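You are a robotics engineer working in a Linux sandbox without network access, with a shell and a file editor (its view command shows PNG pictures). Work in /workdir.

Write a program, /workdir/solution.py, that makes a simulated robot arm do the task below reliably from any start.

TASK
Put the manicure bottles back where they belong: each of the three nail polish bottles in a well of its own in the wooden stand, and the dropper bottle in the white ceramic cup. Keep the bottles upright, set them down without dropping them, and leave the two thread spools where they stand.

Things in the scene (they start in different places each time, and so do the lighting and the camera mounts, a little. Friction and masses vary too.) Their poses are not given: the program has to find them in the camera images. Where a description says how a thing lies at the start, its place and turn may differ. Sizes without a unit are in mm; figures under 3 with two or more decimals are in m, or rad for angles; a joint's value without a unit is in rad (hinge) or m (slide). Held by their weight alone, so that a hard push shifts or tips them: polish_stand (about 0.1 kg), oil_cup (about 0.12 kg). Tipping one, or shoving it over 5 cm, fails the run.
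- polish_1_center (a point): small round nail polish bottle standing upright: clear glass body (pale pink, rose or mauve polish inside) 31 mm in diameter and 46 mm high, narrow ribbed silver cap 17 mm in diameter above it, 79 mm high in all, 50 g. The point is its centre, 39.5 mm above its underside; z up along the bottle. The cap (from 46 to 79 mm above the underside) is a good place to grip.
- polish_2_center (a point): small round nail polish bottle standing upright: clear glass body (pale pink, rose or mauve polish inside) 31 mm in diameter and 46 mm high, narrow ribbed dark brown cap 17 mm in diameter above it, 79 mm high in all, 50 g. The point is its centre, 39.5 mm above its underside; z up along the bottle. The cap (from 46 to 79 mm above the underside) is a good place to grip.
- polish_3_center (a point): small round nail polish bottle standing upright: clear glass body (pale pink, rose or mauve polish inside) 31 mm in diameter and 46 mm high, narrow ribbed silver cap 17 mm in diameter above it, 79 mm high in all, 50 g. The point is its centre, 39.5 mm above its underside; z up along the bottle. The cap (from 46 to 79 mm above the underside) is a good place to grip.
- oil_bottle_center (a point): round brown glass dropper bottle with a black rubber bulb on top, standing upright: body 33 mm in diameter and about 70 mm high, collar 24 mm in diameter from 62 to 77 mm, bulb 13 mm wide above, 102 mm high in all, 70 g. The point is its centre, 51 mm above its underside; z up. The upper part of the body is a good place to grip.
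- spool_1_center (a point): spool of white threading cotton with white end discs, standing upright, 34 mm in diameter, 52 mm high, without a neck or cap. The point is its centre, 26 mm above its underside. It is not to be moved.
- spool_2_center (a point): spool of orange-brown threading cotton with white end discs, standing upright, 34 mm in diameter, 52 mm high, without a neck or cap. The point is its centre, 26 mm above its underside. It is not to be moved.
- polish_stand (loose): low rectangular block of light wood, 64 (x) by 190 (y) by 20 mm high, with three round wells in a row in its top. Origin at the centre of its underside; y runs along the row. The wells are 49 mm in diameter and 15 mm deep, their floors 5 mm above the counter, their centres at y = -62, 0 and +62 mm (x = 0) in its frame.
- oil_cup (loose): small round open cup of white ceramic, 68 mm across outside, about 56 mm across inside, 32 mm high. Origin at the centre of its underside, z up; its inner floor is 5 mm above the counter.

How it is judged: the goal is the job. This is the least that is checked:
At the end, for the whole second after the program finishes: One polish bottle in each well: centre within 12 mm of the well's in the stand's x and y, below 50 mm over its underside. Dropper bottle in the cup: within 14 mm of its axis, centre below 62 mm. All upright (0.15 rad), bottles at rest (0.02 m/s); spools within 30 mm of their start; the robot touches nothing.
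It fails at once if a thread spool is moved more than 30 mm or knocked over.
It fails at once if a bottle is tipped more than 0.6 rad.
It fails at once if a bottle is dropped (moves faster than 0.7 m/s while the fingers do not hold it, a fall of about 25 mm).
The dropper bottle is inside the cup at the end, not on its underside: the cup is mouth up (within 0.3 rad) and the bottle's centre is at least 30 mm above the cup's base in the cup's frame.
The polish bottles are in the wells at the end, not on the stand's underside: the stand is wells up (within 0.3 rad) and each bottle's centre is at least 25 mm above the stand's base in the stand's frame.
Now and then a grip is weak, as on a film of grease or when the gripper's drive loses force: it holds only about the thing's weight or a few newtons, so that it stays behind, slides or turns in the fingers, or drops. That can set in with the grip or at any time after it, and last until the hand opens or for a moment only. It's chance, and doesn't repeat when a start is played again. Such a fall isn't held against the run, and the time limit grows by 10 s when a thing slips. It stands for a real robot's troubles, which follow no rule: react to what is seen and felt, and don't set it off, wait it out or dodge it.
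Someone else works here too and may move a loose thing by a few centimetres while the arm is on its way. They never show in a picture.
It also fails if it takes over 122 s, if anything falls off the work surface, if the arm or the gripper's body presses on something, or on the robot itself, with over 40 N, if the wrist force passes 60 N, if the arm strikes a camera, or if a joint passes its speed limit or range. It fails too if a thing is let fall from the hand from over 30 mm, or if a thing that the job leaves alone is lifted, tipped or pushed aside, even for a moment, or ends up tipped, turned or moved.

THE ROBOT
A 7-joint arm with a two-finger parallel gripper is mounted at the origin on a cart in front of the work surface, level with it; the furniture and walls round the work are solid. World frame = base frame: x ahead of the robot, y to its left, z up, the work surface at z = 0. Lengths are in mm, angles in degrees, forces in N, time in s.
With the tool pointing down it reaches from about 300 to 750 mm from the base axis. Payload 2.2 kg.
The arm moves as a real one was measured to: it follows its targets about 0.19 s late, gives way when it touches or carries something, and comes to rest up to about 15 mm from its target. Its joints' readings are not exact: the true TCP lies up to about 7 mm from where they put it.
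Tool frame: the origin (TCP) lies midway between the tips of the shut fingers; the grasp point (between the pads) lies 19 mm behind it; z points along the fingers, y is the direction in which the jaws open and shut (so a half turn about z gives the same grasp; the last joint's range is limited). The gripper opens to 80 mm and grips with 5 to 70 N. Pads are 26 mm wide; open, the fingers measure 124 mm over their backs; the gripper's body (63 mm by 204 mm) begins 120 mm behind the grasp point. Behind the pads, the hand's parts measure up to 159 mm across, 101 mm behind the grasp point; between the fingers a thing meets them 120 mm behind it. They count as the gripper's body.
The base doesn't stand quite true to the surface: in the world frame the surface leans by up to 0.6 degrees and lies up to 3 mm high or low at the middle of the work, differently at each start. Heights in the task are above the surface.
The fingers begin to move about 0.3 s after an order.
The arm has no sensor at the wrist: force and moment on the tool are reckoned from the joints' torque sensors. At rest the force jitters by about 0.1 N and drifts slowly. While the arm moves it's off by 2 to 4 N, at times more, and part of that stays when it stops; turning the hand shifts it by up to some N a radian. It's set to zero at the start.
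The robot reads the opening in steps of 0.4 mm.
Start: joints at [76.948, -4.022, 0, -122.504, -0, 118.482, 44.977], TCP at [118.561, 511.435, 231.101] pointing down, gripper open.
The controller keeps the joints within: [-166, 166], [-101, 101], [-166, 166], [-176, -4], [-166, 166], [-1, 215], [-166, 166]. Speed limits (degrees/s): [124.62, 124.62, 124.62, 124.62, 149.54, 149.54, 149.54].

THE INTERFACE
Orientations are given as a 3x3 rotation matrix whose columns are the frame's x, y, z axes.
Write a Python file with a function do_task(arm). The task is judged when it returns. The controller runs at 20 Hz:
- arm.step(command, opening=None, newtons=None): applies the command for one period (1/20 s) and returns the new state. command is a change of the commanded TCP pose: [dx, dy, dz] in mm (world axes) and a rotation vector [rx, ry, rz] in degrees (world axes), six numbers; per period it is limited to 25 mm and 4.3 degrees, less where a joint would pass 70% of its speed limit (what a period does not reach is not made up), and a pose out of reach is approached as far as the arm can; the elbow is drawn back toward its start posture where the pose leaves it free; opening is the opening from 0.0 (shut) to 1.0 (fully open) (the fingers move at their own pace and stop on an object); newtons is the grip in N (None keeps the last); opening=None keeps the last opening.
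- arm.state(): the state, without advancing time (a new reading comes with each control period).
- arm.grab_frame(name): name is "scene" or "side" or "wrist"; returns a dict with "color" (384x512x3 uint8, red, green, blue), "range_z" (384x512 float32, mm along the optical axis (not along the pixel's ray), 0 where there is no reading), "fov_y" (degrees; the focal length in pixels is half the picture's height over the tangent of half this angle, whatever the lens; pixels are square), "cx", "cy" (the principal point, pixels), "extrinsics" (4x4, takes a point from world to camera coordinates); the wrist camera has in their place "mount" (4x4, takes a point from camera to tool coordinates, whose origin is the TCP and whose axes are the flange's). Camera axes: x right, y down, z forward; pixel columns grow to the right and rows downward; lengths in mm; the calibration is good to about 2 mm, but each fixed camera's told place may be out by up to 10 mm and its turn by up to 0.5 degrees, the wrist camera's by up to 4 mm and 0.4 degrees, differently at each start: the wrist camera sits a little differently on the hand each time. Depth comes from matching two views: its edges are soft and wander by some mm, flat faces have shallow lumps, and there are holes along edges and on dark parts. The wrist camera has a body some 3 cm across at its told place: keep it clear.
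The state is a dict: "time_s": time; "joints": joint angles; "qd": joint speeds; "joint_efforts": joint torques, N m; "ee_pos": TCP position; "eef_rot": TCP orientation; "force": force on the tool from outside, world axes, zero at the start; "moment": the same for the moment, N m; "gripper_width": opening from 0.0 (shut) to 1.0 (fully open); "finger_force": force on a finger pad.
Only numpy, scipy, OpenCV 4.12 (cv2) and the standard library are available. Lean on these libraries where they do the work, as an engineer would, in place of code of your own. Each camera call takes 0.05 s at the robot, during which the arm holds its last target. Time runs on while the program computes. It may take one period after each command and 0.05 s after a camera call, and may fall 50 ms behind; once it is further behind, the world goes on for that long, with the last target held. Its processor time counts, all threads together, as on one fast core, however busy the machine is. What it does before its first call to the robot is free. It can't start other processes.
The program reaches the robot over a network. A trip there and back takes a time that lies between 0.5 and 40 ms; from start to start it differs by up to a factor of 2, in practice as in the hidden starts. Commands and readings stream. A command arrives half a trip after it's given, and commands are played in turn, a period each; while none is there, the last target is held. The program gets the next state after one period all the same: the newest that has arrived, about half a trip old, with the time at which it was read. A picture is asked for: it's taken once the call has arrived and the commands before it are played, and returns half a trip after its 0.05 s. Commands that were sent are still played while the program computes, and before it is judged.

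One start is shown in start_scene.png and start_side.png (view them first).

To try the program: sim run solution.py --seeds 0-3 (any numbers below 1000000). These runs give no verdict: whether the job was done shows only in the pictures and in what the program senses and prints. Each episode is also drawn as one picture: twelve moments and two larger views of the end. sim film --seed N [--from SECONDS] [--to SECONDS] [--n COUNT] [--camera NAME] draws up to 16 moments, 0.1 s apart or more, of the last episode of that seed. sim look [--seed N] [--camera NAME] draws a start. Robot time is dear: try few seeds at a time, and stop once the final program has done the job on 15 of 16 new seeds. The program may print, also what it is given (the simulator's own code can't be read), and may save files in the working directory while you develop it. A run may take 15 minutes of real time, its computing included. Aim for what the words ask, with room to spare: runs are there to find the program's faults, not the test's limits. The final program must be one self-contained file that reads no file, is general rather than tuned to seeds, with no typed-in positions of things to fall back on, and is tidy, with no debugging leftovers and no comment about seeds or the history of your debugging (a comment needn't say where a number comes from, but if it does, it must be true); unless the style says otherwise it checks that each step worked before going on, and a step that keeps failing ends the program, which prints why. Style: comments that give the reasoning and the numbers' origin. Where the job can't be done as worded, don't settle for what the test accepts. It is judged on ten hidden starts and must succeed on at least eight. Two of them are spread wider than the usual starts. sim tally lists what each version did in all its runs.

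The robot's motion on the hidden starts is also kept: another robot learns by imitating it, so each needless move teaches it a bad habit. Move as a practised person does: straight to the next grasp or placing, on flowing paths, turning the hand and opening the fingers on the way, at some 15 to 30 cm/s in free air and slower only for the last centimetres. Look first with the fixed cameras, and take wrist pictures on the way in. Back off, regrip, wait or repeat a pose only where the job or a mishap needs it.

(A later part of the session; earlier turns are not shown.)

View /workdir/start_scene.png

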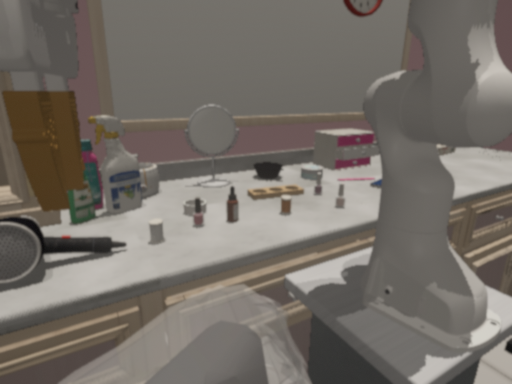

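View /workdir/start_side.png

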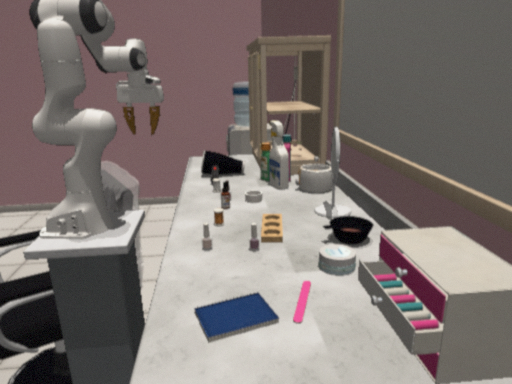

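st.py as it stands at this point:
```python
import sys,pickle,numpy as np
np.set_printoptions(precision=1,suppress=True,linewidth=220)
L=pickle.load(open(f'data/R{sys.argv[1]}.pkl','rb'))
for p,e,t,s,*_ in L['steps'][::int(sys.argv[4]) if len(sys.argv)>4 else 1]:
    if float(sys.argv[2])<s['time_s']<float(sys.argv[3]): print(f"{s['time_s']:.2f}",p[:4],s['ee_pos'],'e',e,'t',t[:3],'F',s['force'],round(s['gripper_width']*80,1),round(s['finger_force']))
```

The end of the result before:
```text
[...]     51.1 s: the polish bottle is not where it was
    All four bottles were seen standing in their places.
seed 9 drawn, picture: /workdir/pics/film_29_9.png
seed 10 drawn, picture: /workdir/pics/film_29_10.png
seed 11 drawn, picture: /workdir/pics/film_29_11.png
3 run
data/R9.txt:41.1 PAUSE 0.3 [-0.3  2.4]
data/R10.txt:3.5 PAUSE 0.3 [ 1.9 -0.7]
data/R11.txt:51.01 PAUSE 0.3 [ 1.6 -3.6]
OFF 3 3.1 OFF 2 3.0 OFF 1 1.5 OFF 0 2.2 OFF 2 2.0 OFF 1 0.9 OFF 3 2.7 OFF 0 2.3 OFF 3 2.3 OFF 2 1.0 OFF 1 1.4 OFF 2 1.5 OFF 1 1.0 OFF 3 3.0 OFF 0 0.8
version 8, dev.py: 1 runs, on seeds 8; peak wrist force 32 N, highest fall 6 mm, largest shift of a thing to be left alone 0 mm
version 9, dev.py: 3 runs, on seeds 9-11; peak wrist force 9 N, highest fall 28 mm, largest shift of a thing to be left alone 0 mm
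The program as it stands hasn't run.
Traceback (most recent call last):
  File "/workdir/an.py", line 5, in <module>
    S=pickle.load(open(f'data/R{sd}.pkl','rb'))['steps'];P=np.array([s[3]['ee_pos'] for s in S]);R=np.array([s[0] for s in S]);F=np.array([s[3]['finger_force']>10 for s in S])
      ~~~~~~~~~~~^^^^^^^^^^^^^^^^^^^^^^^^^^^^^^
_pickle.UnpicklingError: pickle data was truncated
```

```bash
cd /workdir; cat > salv.py <<'E'
import pickle,sys,shutil
for s in sys.argv[1:]:
    u=pickle._Unpickler(open(f'data/R{s}.pkl','rb'))
    try:u.load()
    except Exception as e:
        vals=list(u.memo.values())
        st=[v for v in vals if isinstance(v,tuple) and len(v)==6 and isinstance(v[3],dict)]
        vw=[v for v in vals if isinstance(v,tuple) and len(v)==5 and isinstance(v[1],dict)]
        pickle.dump({'steps':st,'views':vw},open(f'data/R{s}x.pkl','wb'));print(s,len(st),len(vw))
E
python3 salv.py 8 9 11; cut -c1-180 data/R9.txt|head -60; python3 st.py 9x 3.7 6 2; python3 st.py 9x 16 19.5 3; echo; python3 st.py 8x 30 34 2; tail -32 data/R11.txt | cut -c1-180; sim film --seed 9 --from 4 --to 9 --n 12 --camera wrist
```

View /workdir/pics/film_29_9.png

```text
8 1049 48
9 1050 48
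11 966 46
stock [('sp', ([402., -46.])), ('sp', ([ 425., -337.])), ('po', ([453., 215.])), ('po', ([466., -36.])), ('dr', ([ 524., -224.])), ('po', ([491., 273.]))] [ 678. -146.   -6.] [628.
1.99 tcp [316.9 325.6 169.2] [('po', ([468.1, 212.6]), 0.0)]
2.42 tcp [400.6 250.9 143.8] [('po', ([469.8, 210.9]), -0.1), ('po', ([488.4, 257.6]), 0.2)]
2.76 tcp [456.1 216.6 112.5] [('po', ([485.8, 259.1]), 0.0), ('po', ([466.9, 212.6]), 0.0)]
4.06 PICKED [ 0.   1.4 52.4] 14.4 25.6 [76.9  0. ]
5.53 tcp [470.8 206.3  94.8] [('po', ([485.2, 259.3]), -0.0)]
6.96 tcp [460.6 185.8 198.4] holder 0 False [ 693.2 -241.1] None
6.96 tcp [460.6 185.8 198.4] holder 3 True [643.5 216.4] None
6.96 tcp [460.6 185.8 198.4] [('po', ([487.2, 257.5]), -0.1), ('po', ([480.8, -43.4]), 0.2)]
7.83 tcp [474.2 222.3 159.1] [('po', ([487.2, 258.9]), -0.2)]
8.11 tcp [484.2 245.9 116.1] [('po', ([486.2, 259.1]), -0.2)]
9.41 PICKED [ 0.5 -1.2 53.7] 14.4 25.7 [66.2  0. ]
11.86 tcp [613.4  11.  186.1] holder 2 True [697.4 -95.1] Hold(foot=([ 1.3,  0. , 53.8]), lean=np.float64(0.5613901921227977))
12.33 tcp [665.  -57.  186.2] holder 2 True [696.5 -96.4] Hold(foot=([ 1.5,  0. , 53.8]), lean=np.float64(0.6675319390954776))
12.97 tcp [698.  -96.  112.8] holder 2 True [695.6 -95.1] Hold(foot=([ 1.6,  0. , 53.9]), lean=np.float64(0.8054576714763915))
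14.07 PLACED [-0.3  2.2 59.5] [36.2 -0.8]
14.9 tcp [695.8 -93.9 100.8] holder 2 True [695.5 -94.9] None
OFF 2 2.0
15.53 tcp [618.4 -75.9 130.9] [('sp', ([ 534.8, -232.6]), 10.9)]
15.97 tcp [527.6 -53.8 127.4] []
16.3 tcp [484.5 -44.  108.6] [('po', ([478.7, -44.4]), 0.1)]
17.55 PICKED [-1.5  0.7 53.4] 14.0 21.7 [36.2  0. ]
21.38 tcp [480.4 -43.5  80.1] [('sp', ([413.2, -50.9]), 0.0)]
22.91 tcp [459.3 -62.8 199.3] holder 0 False [ 681.9 -218.1] None
22.91 tcp [459.3 -62.8 199.3] holder 3 False [643.5 216.4] None
22.91 tcp [459.3 -62.8 199.3] [('dr', ([ 537.1, -233.5]), 0.1), ('sp', ([415. , -54.7]), -0.2)]
23.64 tcp [464.7 -55.1 172.8] [('po', ([479.5, -39.8]), 0.1)]
23.97 tcp [475.6 -45.4 119.3] [('po', ([479.2, -38.9]), 0.1), ('sp', ([413.6, -51.7]), -0.1)]
25.32 PICKED [-0.3 -1.3 53.8] 14.0 13.0 [36.2  0. ]
27.22 tcp [ 593.5 -106.7  183.9] holder 1 True [ 690.4 -157.5] Hold(foot=([ 1.6,  0. , 53.7]), lean=np.float64(0.5084615421277255))
27.59 tcp [ 652.8 -138.9  183.2] holder 1 True [ 689.9 -158.2] Hold(foot=([ 1.4,  0. , 53.8]), lean=np.float64(0.4498669933769934))
28.27 tcp [ 691.4 -160.1  109.1] holder 1 True [ 688.7 -156.9] Hold(foot=([ 1.7,  0. , 53.8]), lean=np.float64(0.7775774032279967))
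29.37 PLACED [-1.  -0.4 58.9] [36.2 -0.8]
30.2 tcp [ 687.8 -160.2  102.8] holder 1 True [ 688.7 -157.3] None
OFF 1 0.9
30.53 tcp [ 659.3 -178.4  133.1] []
31.12 tcp [ 549.  -226.9  138.4] [('dr', ([ 535.8, -233.7]), 0.0), ('sp', ([412.4, -53.1]), 0.0), ('sp', ([ 435.2, -345.4]), -0.1)]
32.82 PICKED [-1.2  1.2 38.3] 28.1 25.0 [26.2 -0. ]
35.43 tcp [607.1  79.3 169.8] holder 3 True [645.7 215.2] Hold(foot=([ 0.9,  0. , 37.4]), lean=np.float64(-0.03660779205042832))
35.87 tcp [631.3 170.3 164.8] holder 3 True [645.7 216.5] Hold(foot=([ 0.8,  0. , 37.5]), lean=np.float64(-0.26777102557864846))
36.35 tcp [644.4 211.6 112. ] holder 3 True [644.8 216.6] Hold(foot=([ 0.8,  0. , 37.4]), lean=np.float64(-0.25438731623570326))
37.6 PLACED [-0.2 -2.5 43.5] [26.2  0.3]
stock [('sp', ([412., -53.])), ('sp', ([ 435., -345.])), ('po', ([404., 527.]))] [ 688.7 -157.3   -6.2] [644.8 216.6]
38.83 tcp [643.1 220.8 117.3] holder 3 True [644.6 217. ] None
OFF 3 2.7
40.0 tcp [483.4 420.  149.7] []
40.38 tcp [432.  480.  151.6] []
40.8 tcp [404.3 521.1 113.3] []
41.1 PAUSE 0.3 [-0.3  2.4]
41.23 tcp [404.  526.6  80.8] []
41.3 tcp [404.2 527.3  81. ] []
43.38 tcp [392.7 498.2 198.6] holder 0 False [ 681.9 -218.9] None
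43.38 tcp [392.7 498.2 198.6] holder 3 False [644.6 217. ] None
43.38 tcp [392.7 498.2 198.6] []
stock [('sp', ([412., -53.])), ('sp', ([ 435., -345.]))] [ 688.7 -157.3   -6.2] [644.6 217. ]
45.22 tcp [405.8 312.8 201.7] holder 0 False [ 681.9 -218.9] None
45.22 tcp [405.8 312.8 201.7] holder 3 False [644.6 217. ] None
45.22 tcp [405.8 312.8 201.7] []
47.1 tcp [513.   95.8 200.2] holder 0 False [ 681.9 -218.9] None
47.1 tcp [513.   95.8 200.2] holder 3 False [644.6 217. ] None
3.71 [466.9 212.6  53.6  76.9] [467.7 211.9  53.8] e [-1.   0.9 -0.2  0.3 -0.2  0.2] t [-0.7  1.7 -0.8] F [ 0.5 -0.3 -0.3] 46.4 0
3.81 [466.9 212.6  53.6  76.9] [467.5 212.8  53.6] e [-0.8  0.3 -0.1  0.2 -0.2  0.2] t [-0.9  1.6 -0.7] F [ 1.  -0.7 -1.2] 38.5 0
3.91 [466.9 212.6  53.6  76.9] [467.3 213.6  53.4] e [-0.8  0.3 -0.1  0.2 -0.2  0.2] t [-0.9  1.6 -0.7] F [ 1.  -1.5 -1. ] 28.8 0
4.01 [466.9 212.6  53.6  76.9] [467.  213.9  53.1] e [-0.8  0.3 -0.1  0.2 -0.2  0.2] t [-0.9  1.6 -0.7] F [ 1.1 -0.8 -0.8] 19.1 0
4.11 [466.9 212.6  54.2  76.9] [466.9 214.1  52.9] e [-0.  -1.4  0.6 -0.1 -0.3  0.1] t [-0.8  1.2 -0.5] F [ 0.7 -0.8  1.7] 14.4 25
4.21 [466.9 212.6  57.5  76.9] [467.  214.2  52.9] e [-0.1 -1.6  0.8 -0.2 -0.3  0.2] t [-0.7  0.4 -0.2] F [ 0.2 -0.6  1.6] 14.4 25
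4.31 [466.9 212.6  63.4  76.9] [467.1 214.1  53. ] e [-0.2 -1.5  1.4 -0.2 -0.3  0.2] t [-0.7 -0.2  0.3] F [ 0.8 -0.5 -0.5] 14.4 25
4.41 [466.9 212.6  71.9  76.9] [467.3 214.3  53.4] e [-0.3 -1.5  3.4 -0.3 -0.3  0.2] t [-0.7 -0.7  1.3] F [ 0.1  0.1 -2.1] 14.4 25
4.51 [467.5 211.6  82.2  76.8] [468.7 214.7  56.2] e [-0.9 -1.9  6.3 -0.3 -0.2  0.1] t [-0.8 -1.2  3.1] F [-0.2 -0.1 -2.9] 14.4 25
4.61 [471.2 206.1  94.7  76.2] [469.3 214.7  63.2] e [-2.4 -2.4  8.2 -0.4  0.2 -0.3] t [-1.5 -1.9  5.4] F [-0.1 -0.5 -2.7] 14.4 25
4.86 [471.2 206.1  94.7  76.2] [471.  208.8  93.3] e [-0.6 -1.5  0.3 -0.5 -0.  -0.3] t [-1.4 -2.2  5.2] F [ 0.   0.1 -1.9] 14.4 25
4.96 [471.2 206.1  94.7  76.2] [472.9 207.   98.6] e [-1.3 -0.8 -3.8 -0.7  0.2 -0.2] t [-1.5 -2.2  3.2] F [-0.8 -0.3 -0.3] 14.4 25
5.06 [471.2 206.1  94.7  76.2] [472.5 206.8  97.8] e [-1.8 -0.6 -3.8 -0.7  0.4 -0.3] t [-2.  -2.1  1.2] F [-0.8 -0.1 -1.2] 14.4 25
5.16 [471.2 206.1  94.7  76.2] [470.7 207.8  95.9] e [-0.5 -1.1 -2.1 -0.5  0.2 -0.3] t [-2.  -2.1  0.1] F [-0.5 -0.7 -0.9] 18.7 0
5.26 [471.2 206.1  94.7  76.2] [469.9 208.6  94.9] e [ 1.  -2.2 -0.6 -0.4  0.1 -0.2] t [-1.4 -2.5 -0.2] F [-0.4 -0.1 -0.3] 27.7 0
5.36 [471.2 206.1  94.7  76.2] [470.2 207.9  94.8] e [ 1.2 -2.3 -0.1 -0.3  0.  -0.2] t [-0.7 -3.  -0.3] F [-0.2 -0.2 -0.4] 37.4 0
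5.46 [471.2 206.1  94.7  76.2] [470.7 206.5  94.8] e [ 0.7 -1.1 -0.1 -0.3  0.  -0.1] t [-0.3 -3.  -0.3] F [ 0.1 -0.4 -0.7] 45.3 0
5.63 [471.2 206.1  96.7  76.2] [470.8 206.2  94.7] e [ 0.2  0.1 -0.  -0.3  0.  -0. ] t [-0.1 -2.5 -0.2] F [-0.6 -0.3 -0.6] 47.1 0
5.73 [471.2 206.1 101.2  76.2] [470.6 206.8  94.7] e [ 0.5 -0.4  0.3 -0.3  0.  -0.1] t [ 0.  -2.2 -0.1] F [ 0.1 -0.9 -1.1] 47.1 0
5.83 [470.8 205.4 109.1  75.8] [470.4 207.1  94.7] e [ 0.7 -0.9  1.6 -0.3  0.  -0.1] t [ 0.3 -2.1  0.3] F [-0.1 -0.9 -1.4] 47.1 0
5.93 [470.  203.5 120.6  75. ] [470.8 206.8  95.9] e [ 0.6 -1.   4.4 -0.2  0.  -0.2] t [ 0.5 -2.1  1.6] F [-0.5 -0.7 -2.5] 47.1 0
16.12 [481.4 -43.5  97.2  36.2] [492.7 -45.5 116.3] e [ 3.8 -1.9  2.2 -0.3 -0.6 -0.1] t [-6.6 -1.1  2. ] F [-1.3 -1.8 -0.8] 47.1 0
16.35 [480.1 -43.7  77.4  36.2] [480.1 -43.5  99.4] e [ 3.  -0.8 -3.2 -0.2  0.2 -0.1] t [-3.1 -1.6  0.9] F [-1.6 -3.   0.5] 47.1 0
16.50 [479.1 -44.2  64.8  36.2] [475.1 -42.9  86.1] e [ 4.9 -0.5 -3.4 -0.2  0.1 -0.1] t [-0.1 -1.5 -0.8] F [-2.2 -2.6 -0.1] 47.1 0
16.65 [478.8 -44.3  58.7  36.2] [476.8 -43.4  74.2] e [ 4.  -0.6 -4.3 -0.1  0.1 -0.1] t [ 2.4 -1.5 -2.9] F [-1.9 -2.5 -0. ] 47.1 0
16.80 [478.8 -44.4  55.2  36.2] [476.6 -43.8  61.9] e [ 2.  -0.5 -1.5 -0.  -0.  -0.1] t [ 3.  -1.4 -3.5] F [-1.8 -3.   0.2] 47.1 0
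16.95 [478.8 -44.4  54.2  36.2] [476.2 -43.9  55.4] e [ 2.9 -0.5  1.5 -0.  -0.4 -0.1] t [ 3.7 -1.3 -2.3] F [-1.4 -2.6  0.3] 47.1 0
17.10 [478.7 -44.4  54.2  36.2] [477.2 -43.9  54.5] e [ 1.8 -0.5  0.9  0.  -0.2 -0.1] t [ 4.  -1.3 -1.1] F [-1.9 -3.1  0.2] 47.1 0
17.25 [478.7 -44.4  54.2  36.2] [477.2 -43.7  54.5] e [ 1.5 -0.6 -0.2  0.  -0.2 -0.1] t [ 3.9 -1.3 -0.8] F [-2.  -3.1 -0.1] 42.8 0
17.40 [478.7 -44.4  54.2  36.2] [477.2 -43.7  54.5] e [ 1.5 -0.7 -0.3  0.  -0.2 -0.1] t [ 3.8 -1.3 -0.8] F [-1.9 -3.1 -0.1] 28.8 0
17.55 [478.7 -44.4  54.2  36.2] [477.3 -43.7  54.5] e [ 1.5 -0.7 -0.3  0.  -0.2 -0.1] t [ 3.8 -1.3 -0.8] F [-2.1 -3.4  0.8] 14.0 22
17.70 [478.7 -44.4  58.2  36.2] [477.4 -43.8  54.6] e [ 1.4 -0.6 -0.3  0.  -0.2 -0.1] t [ 3.7 -1.3 -0.8] F [-2.1 -3.   0.4] 14.0 25
17.85 [478.7 -44.4  68.   36.2] [477.9 -43.8  54.9] e [ 1.2 -0.7  1.2  0.  -0.2 -0.1] t [ 3.5 -1.4 -0.3] F [-2.6 -3.  -0.7] 15.5 3
18.00 [478.7 -44.4  83.7  36.2] [481.4 -44.1  58.1] e [-1.2 -0.4  4.9  0.   0.1 -0.1] t [ 2.6 -1.3  1.7] F [-2.4 -2.3 -1.5] 15.5 3
18.31 [482.3 -43.8  85.5  36.2] [482.9 -43.7  93. ] e [-3.6 -0.6  3.3 -0.1 -0.1 -0.1] t [ 0.3 -1.2  4.2] F [-1.7 -2.  -1.7] 2.2 0
18.46 [481.7 -43.8  84.3  36.2] [484.  -43.5 103.3] e [-4.3 -0.6 -7.9 -0.2  0.6 -0.1] t [-2.  -1.3  0.9] F [-1.7 -2.8 -0.7] 0.4 0
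18.61 [481.  -43.9  82.5  36.2] [478.  -42.3  92.2] e [ 0.8 -1.3 -6.8 -0.3 -0.1 -0.2] t [-2.3 -1.5 -3.5] F [-1.1 -2.  -0.5] 0.4 0
18.76 [480.3 -43.9  80.7  36.2] [477.8 -41.7  82.4] e [ 4.5 -2.1 -0.9 -0.5 -0.7 -0.2] t [ 0.4 -2.2 -4.1] F [-1.9 -1.9 -0.3] 0.4 0
18.91 [479.6 -43.9  79.   36.2] [478.8 -42.   80.2] e [ 2.2 -2.   2.  -0.5 -0.3 -0.1] t [ 1.7 -2.7 -2.3] F [-2.7 -1.7  3.1] 0.4 1
19.06 [479.4 -43.9  77.8  36.2] [478.9 -42.   80.3] e [ 1.2 -1.9  0.  -0.4 -0.  -0.1] t [ 2.1 -3.1 -1.5] F [-2.7 -2.1  2.9] 0.4 1
19.21 [479.4 -43.9  77.8  36.2] [478.9 -42.2  80.3] e [ 0.7 -1.8 -1.5 -0.3  0.2 -0.1] t [ 2.1 -3.3 -1.7] F [-2.4 -1.8  2.8] 0.4 1
19.36 [479.4 -43.9  77.8  36.2] [478.9 -42.3  80.3] e [ 0.5 -1.6 -2.4 -0.3  0.3 -0.1] t [ 1.9 -3.4 -2.4] F [-2.1 -1.7  2.7] 0.4 1

30.04 [457.8 -74.4  55.6  26.9] [457.8 -74.7  56. ] e [-0.1  0.3 -0.4  0.  -0.1 -0.3] t [3.6 0.2 0.2] F [-3.3  4.4 -0.4] 30.6 0
30.14 [457.8 -74.4  55.6  26.9] [457.8 -74.7  56. ] e [-0.1  0.3 -0.4  0.  -0.1 -0.3] t [3.6 0.2 0.2] F [-3.5  4.6 -0.1] 20.5 0
30.24 [457.8 -74.4  55.6  26.9] [457.8 -74.6  56. ] e [-0.1  0.3 -0.4  0.  -0.1 -0.3] t [3.6 0.2 0.2] F [-3.2  4.3 -0.6] 14.4 25
30.34 [457.8 -74.4  57.5  26.9] [457.8 -74.5  55.9] e [-0.1  0.1 -0.4  0.  -0.1 -0.3] t [ 3.   0.3 -0. ] F [-3.3  4.4 -0.4] 14.4 25
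30.44 [457.8 -74.4  62.1  26.9] [457.8 -74.5  55.9] e [-0.   0.1 -0.1  0.  -0.1 -0.3] t [ 2.5  0.3 -0.1] F [-3.1  4.5 -0.5] 14.4 25
30.54 [457.8 -74.4  69.3  26.9] [457.8 -74.5  55.9] e [-0.1  0.1  1.2  0.  -0.1 -0.3] t [2.  0.3 0.2] F [-3.2  4.4 -0.4] 14.4 25
30.64 [457.8 -74.4  79.1  26.9] [458.2 -74.6  56.3] e [-0.1  0.1  4.2  0.  -0.1 -0.3] t [1.7 0.3 1.4] F [-3.3  4.6 -1.5] 14.4 25
30.74 [459.3 -76.1  90.3  26.2] [459.7 -74.7  59.3] e [-1.2  0.2  8.4  0.   0.1 -0.3] t [1.1 0.3 3.9] F [-2.7  4.5 -2.7] 14.4 25
31.02 [463.1 -75.6  87.4  25.2] [464.6 -76.4  94.9] e [-3.3 -1.2  3.1 -0.1 -0.  -0.2] t [-0.   0.1  5.6] F [-3.   5.1 -1.5] 19.8 0
31.12 [462.2 -75.5  86.9  25.2] [466.  -77.6 104.1] e [-4.5 -0.5 -5.3 -0.   0.4 -0.3] t [-1.6 -0.2  3.5] F [-3.3  5.2 -0.1] 18.3 0
31.23 [461.3 -75.3  85.5  25.2] [464.  -77.1 102.1] e [ -4.1   0.1 -10.1  -0.    0.7  -0.3] t [-2.9 -0.2 -0.5] F [-2.2  5.4  1.1] 10.1 0
31.32 [460.5 -75.2  84.   25.2] [459.1 -75.7  93.2] e [ 0.6 -0.1 -7.2 -0.1 -0.1 -0.2] t [-2.7 -0.2 -3.4] F [-2.6  4.8  0.5] 1.8 0
31.43 [459.6 -75.   82.5  25.2] [457.1 -74.9  85. ] e [ 4.4 -0.4 -2.  -0.2 -0.7 -0.1] t [-0.9 -0.3 -4. ] F [-2.6  4.3  0.4] 0.4 0
31.52 [458.7 -74.8  81.   25.2] [458.7 -74.9  81.2] e [ 3.3 -0.4  2.4 -0.2 -0.7 -0.2] t [ 0.6 -0.4 -2.8] F [-2.8  5.8  1.4] 0.4 0
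31.62 [457.8 -74.7  79.4  25.2] [460.4 -75.   81.1] e [ 0.4 -0.2  2.6 -0.1 -0.4 -0.2] t [ 0.9 -0.4 -1.4] F [-3.   5.8  2.8] 0.4 1
31.73 [457.4 -74.6  78.   25.2] [460.4 -75.   81.1] e [-1.1  0.1  0.8 -0.1 -0.3 -0.2] t [ 0.5 -0.3 -0.7] F [-3.   5.8  2.7] 0.4 1
31.82 [457.4 -74.6  77.5  25.2] [460.  -75.   80.7] e [-1.7  0.2 -0.5 -0.1 -0.3 -0.2] t [-0.2 -0.2 -0.7] F [-3.2  5.4  4.7] 0.4 2
31.93 [457.4 -74.6  77.5  25.2] [460.5 -75.1  80.4] e [-2.5  0.4 -1.5 -0.1 -0.2 -0.2] t [-1. -0. -1.] F [-3.4  4.9  5.5] 0.4 3
32.02 [457.4 -74.6  77.5  25.2] [461.1 -75.1  80.4] e [-3.4  0.5 -2.3 -0.1  0.  -0.2] t [-2.   0.1 -1.6] F [-3.1  5.1  5.7] 0.4 3
32.12 [457.4 -74.6  77.5  25.2] [460.9 -75.1  80.3] e [-3.6  0.5 -2.7 -0.1  0.1 -0.2] t [-3.   0.3 -2.3] F [-3.3  5.   6.4] 0.4 3
32.23 [457.4 -74.6  77.5  25.2] [460.6 -75.1  80.2] e [-3.4  0.5 -2.7 -0.1  0.  -0.2] t [-3.7  0.4 -2.9] F [-3.3  5.   7.1] 0.4 4
32.33 [457.4 -74.6  77.5  25.2] [460.1 -75.   80.2] e [-3.   0.4 -2.7 -0.1  0.  -0.2] t [-4.3  0.5 -3.4] F [-2.9  5.   6.9] 0.4 4
32.42 [457.4 -74.6  77.5  25.2] [459.6 -74.9  80. ] e [-2.5  0.3 -2.6 -0.1  0.  -0.2] t [-4.5  0.6 -3.8] F [-3.3  4.6  7.1] 0.4 4
32.52 [457.4 -74.6  77.5  25.2] [459.3 -74.8  80. ] e [-2.   0.2 -2.5 -0.1 -0.  -0.2] t [-4.6  0.6 -4.1] F [-3.7  4.5  7.2] 0.4 4
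32.62 [457.4 -74.6  77.5  25.2] [459.1 -74.8  80. ] e [-1.8  0.2 -2.4 -0.1 -0.  -0.2] t [-4.5  0.5 -4.3] F [-3.6  4.3  7.4] 0.4 4
32.73 [457.4 -74.6  77.5  25.2] [459.2 -74.8  79.9] e [-1.8  0.2 -2.4 -0.1 -0.  -0.2] t [-4.4  0.5 -4.5] F [-3.6  4.3  7.6] 0.4 4
32.83 [457.4 -74.6  77.5  25.2] [459.1 -74.8  79.9] e [-1.8  0.2 -2.4 -0.1 -0.  -0.2] t [-4.3  0.5 -4.6] F [-3.5  4.3  7.8] 0.4 4
32.92 [457.4 -74.6  77.5  25.2] [459.1 -74.8  79.9] e [-1.8  0.2 -2.4 -0.1 -0.  -0.2] t [-4.3  0.5 -4.7] F [-3.7  4.3  7.8] 0.4 4
33.02 [457.4 -74.6  77.5  25.2] [459.1 -74.8  79.9] e [-1.8  0.2 -2.4 -0.1 -0.  -0.2] t [-4.2  0.5 -4.8] F [-3.7  4.3  7.9] 0.4 4
33.12 [457.4 -74.6  77.5  25.2] [459.1 -74.8  79.9] e [-1.8  0.2 -2.4 -0.1 -0.  -0.2] t [-4.2  0.5 -4.9] F [-3.7  4.4  8. ] 0.4 4
33.23 [457.4 -74.6  77.5  25.2] [459.1 -74.8  79.9] e [-1.8  0.2 -2.3 -0.1  0.  -0.2] t [-4.1  0.5 -5. ] F [-3.6  4.4  7.8] 0.4 4
33.33 [457.4 -74.6  77.5  25.2] [459.1 -74.8  79.9] e [-1.8  0.2 -2.3 -0.1  0.  -0.2] t [-4.1  0.5 -5. ] F [-3.8  4.5  8.1] 0.4 4
33.42 [457.4 -74.6  77.5  25.2] [459.  -74.8  79.8] e [-1.8  0.2 -2.3 -0.1  0.  -0.2] t [-4.1  0.5 -5. ] F [-3.3  3.6  7.5] 3.2 4
33.52 [457.4 -74.6  77.5  25.2] [460.4 -75.8  80.2] e [-1.8  0.2 -2.3 -0.1  0.  -0.2] t [-4.1  0.5 -5. ] F [-2.8  3.9  7.8] 11.9 4
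33.62 [457.4 -74.6  77.5  25.2] [461.3 -76.6  80.6] e [-1.8  0.2 -2.3 -0.1  0.  -0.2] t [-4.1  0.5 -5. ] F [-3.   3.8  8.5] 21.9 5
33.73 [457.4 -74.6  77.5  25.2] [461.7 -76.6  81.1] e [-4.2  2.1 -3.3 -0.   0.5 -0. ] t [-4.6  0.8 -5.2] F [-3.1  4.2  8. ] 31.7 4
33.83 [457.4 -74.6  77.5  25.2] [461.9 -76.   81.3] e [-4.4  1.7 -3.7  0.   0.6 -0.1] t [-5.4  1.4 -5.6] F [-3.2  4.2  8.2] 38.1 4
33.92 [457.4 -74.6  77.5  25.2] [462.  -74.9  81.2] e [-4.6  0.8 -3.7  0.   0.6 -0.2] t [-6.2  1.5 -6.1] F [-2.7  3.8  9. ] 38.9 5
34.13 tcp [258.4 228.7 200. ] []
35.71 tcp [324.7  81.8 199.6] holder 0 False [ 490.4 -337.4] None
35.71 tcp [324.7  81.8 199.6] holder 3 False [620.4 221.4] None
35.71 tcp [324.7  81.8 199.6] [('sp', ([ 431.9, -102.8]), 1.6)]
37.28 tcp [326.9 -83.8 200.3] holder 0 True [ 492.2 -337.2] None
37.28 tcp [326.9 -83.8 200.3] holder 3 False [620.4 221.4] None
37.28 tcp [326.9 -83.8 200.3] [('dr', ([ 430.1, -105. ]), -0.1)]
37.72 tcp [334.1 -89.6 198.2] holder 0 True [ 492.8 -336.6] None
37.79 tcp [340.3 -90.5 196.6] [('dr', ([ 431.4, -104.8]), -0.1)]
38.87 tcp [316.4 -97.1 201.1] holder 0 True [ 491.7 -337.4] None
38.87 tcp [316.4 -97.1 201.1] holder 3 False [620.4 221.4] None
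38.87 tcp [316.4 -97.1 201.1] [('dr', ([ 430.1, -105.1]), -0.0)]
39.34 tcp [318.7 -94.7 197.4] [('dr', ([ 430.6, -105.1]), -0.2)]
39.98 tcp [ 413.  -105.6  142.5] [('sp', ([493.2,   7.6]), -0.2), ('dr', ([ 431.3, -102.6]), -0.1)]
41.62 PICKED [-0.2 -0.3 38.7] 29.5 25.0 [ 6.9 -0. ]
43.93 tcp [550.7 109.9 166.1] holder 3 True [620.4 222. ] Hold(foot=([ 0.4,  0. , 38. ]), lean=np.float64(0.6953875601028325))
44.31 tcp [591.3 177.8 163.1] holder 3 True [621.3 224. ] Hold(foot=([ 0.3,  0. , 37.9]), lean=np.float64(0.5858190311631095))
44.84 tcp [618.9 220.4 106.3] holder 3 True [621.2 225.7] Hold(foot=([ 0.4,  0. , 38. ]), lean=np.float64(0.70411303516034))
46.94 PLACED [-0.3 -2.  41.9] [ 6.9 -0.7]
stock [('sp', ([ 404., -341.])), ('sp', ([493.,   8.])), ('po', ([ 486., -327.]))] [ 493.3 -275.4   -1.5] [621.2 225.7]
48.12 tcp [623.  218.7 113. ] holder 3 True [620.7 225.6] None
OFF 3 3.0
50.0 tcp [ 513.5 -196.2  135.3] []
50.38 tcp [ 492.8 -272.9  133.8] [('sp', ([ 402.6, -342.4]), -0.2)]
50.71 tcp [ 484.1 -317.9  108.7] [('sp', ([ 403.4, -339.8]), -0.3)]
51.01 PAUSE 0.3 [ 1.6 -3.6]
51.13 tcp [ 483.9 -325.3   75.4] [('sp', ([ 403.9, -338.8]), -0.2)]
51.21 tcp [ 484.4 -326.4   75.7] [('sp', ([ 404. , -338.9]), -0.2)]
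52.74 tcp [ 478.  -297.3  198.1] holder 0 True [ 487.7 -337. ] None
52.74 tcp [ 478.  -297.3  198.1] holder 3 False [620.7 225.6] None
OFF 0 0.8
52.74 tcp [ 478.  -297.3  198.1] [('sp', ([ 402.2, -342.3]), -0.1)]
picture: /workdir/pics/part_0_9.png
```

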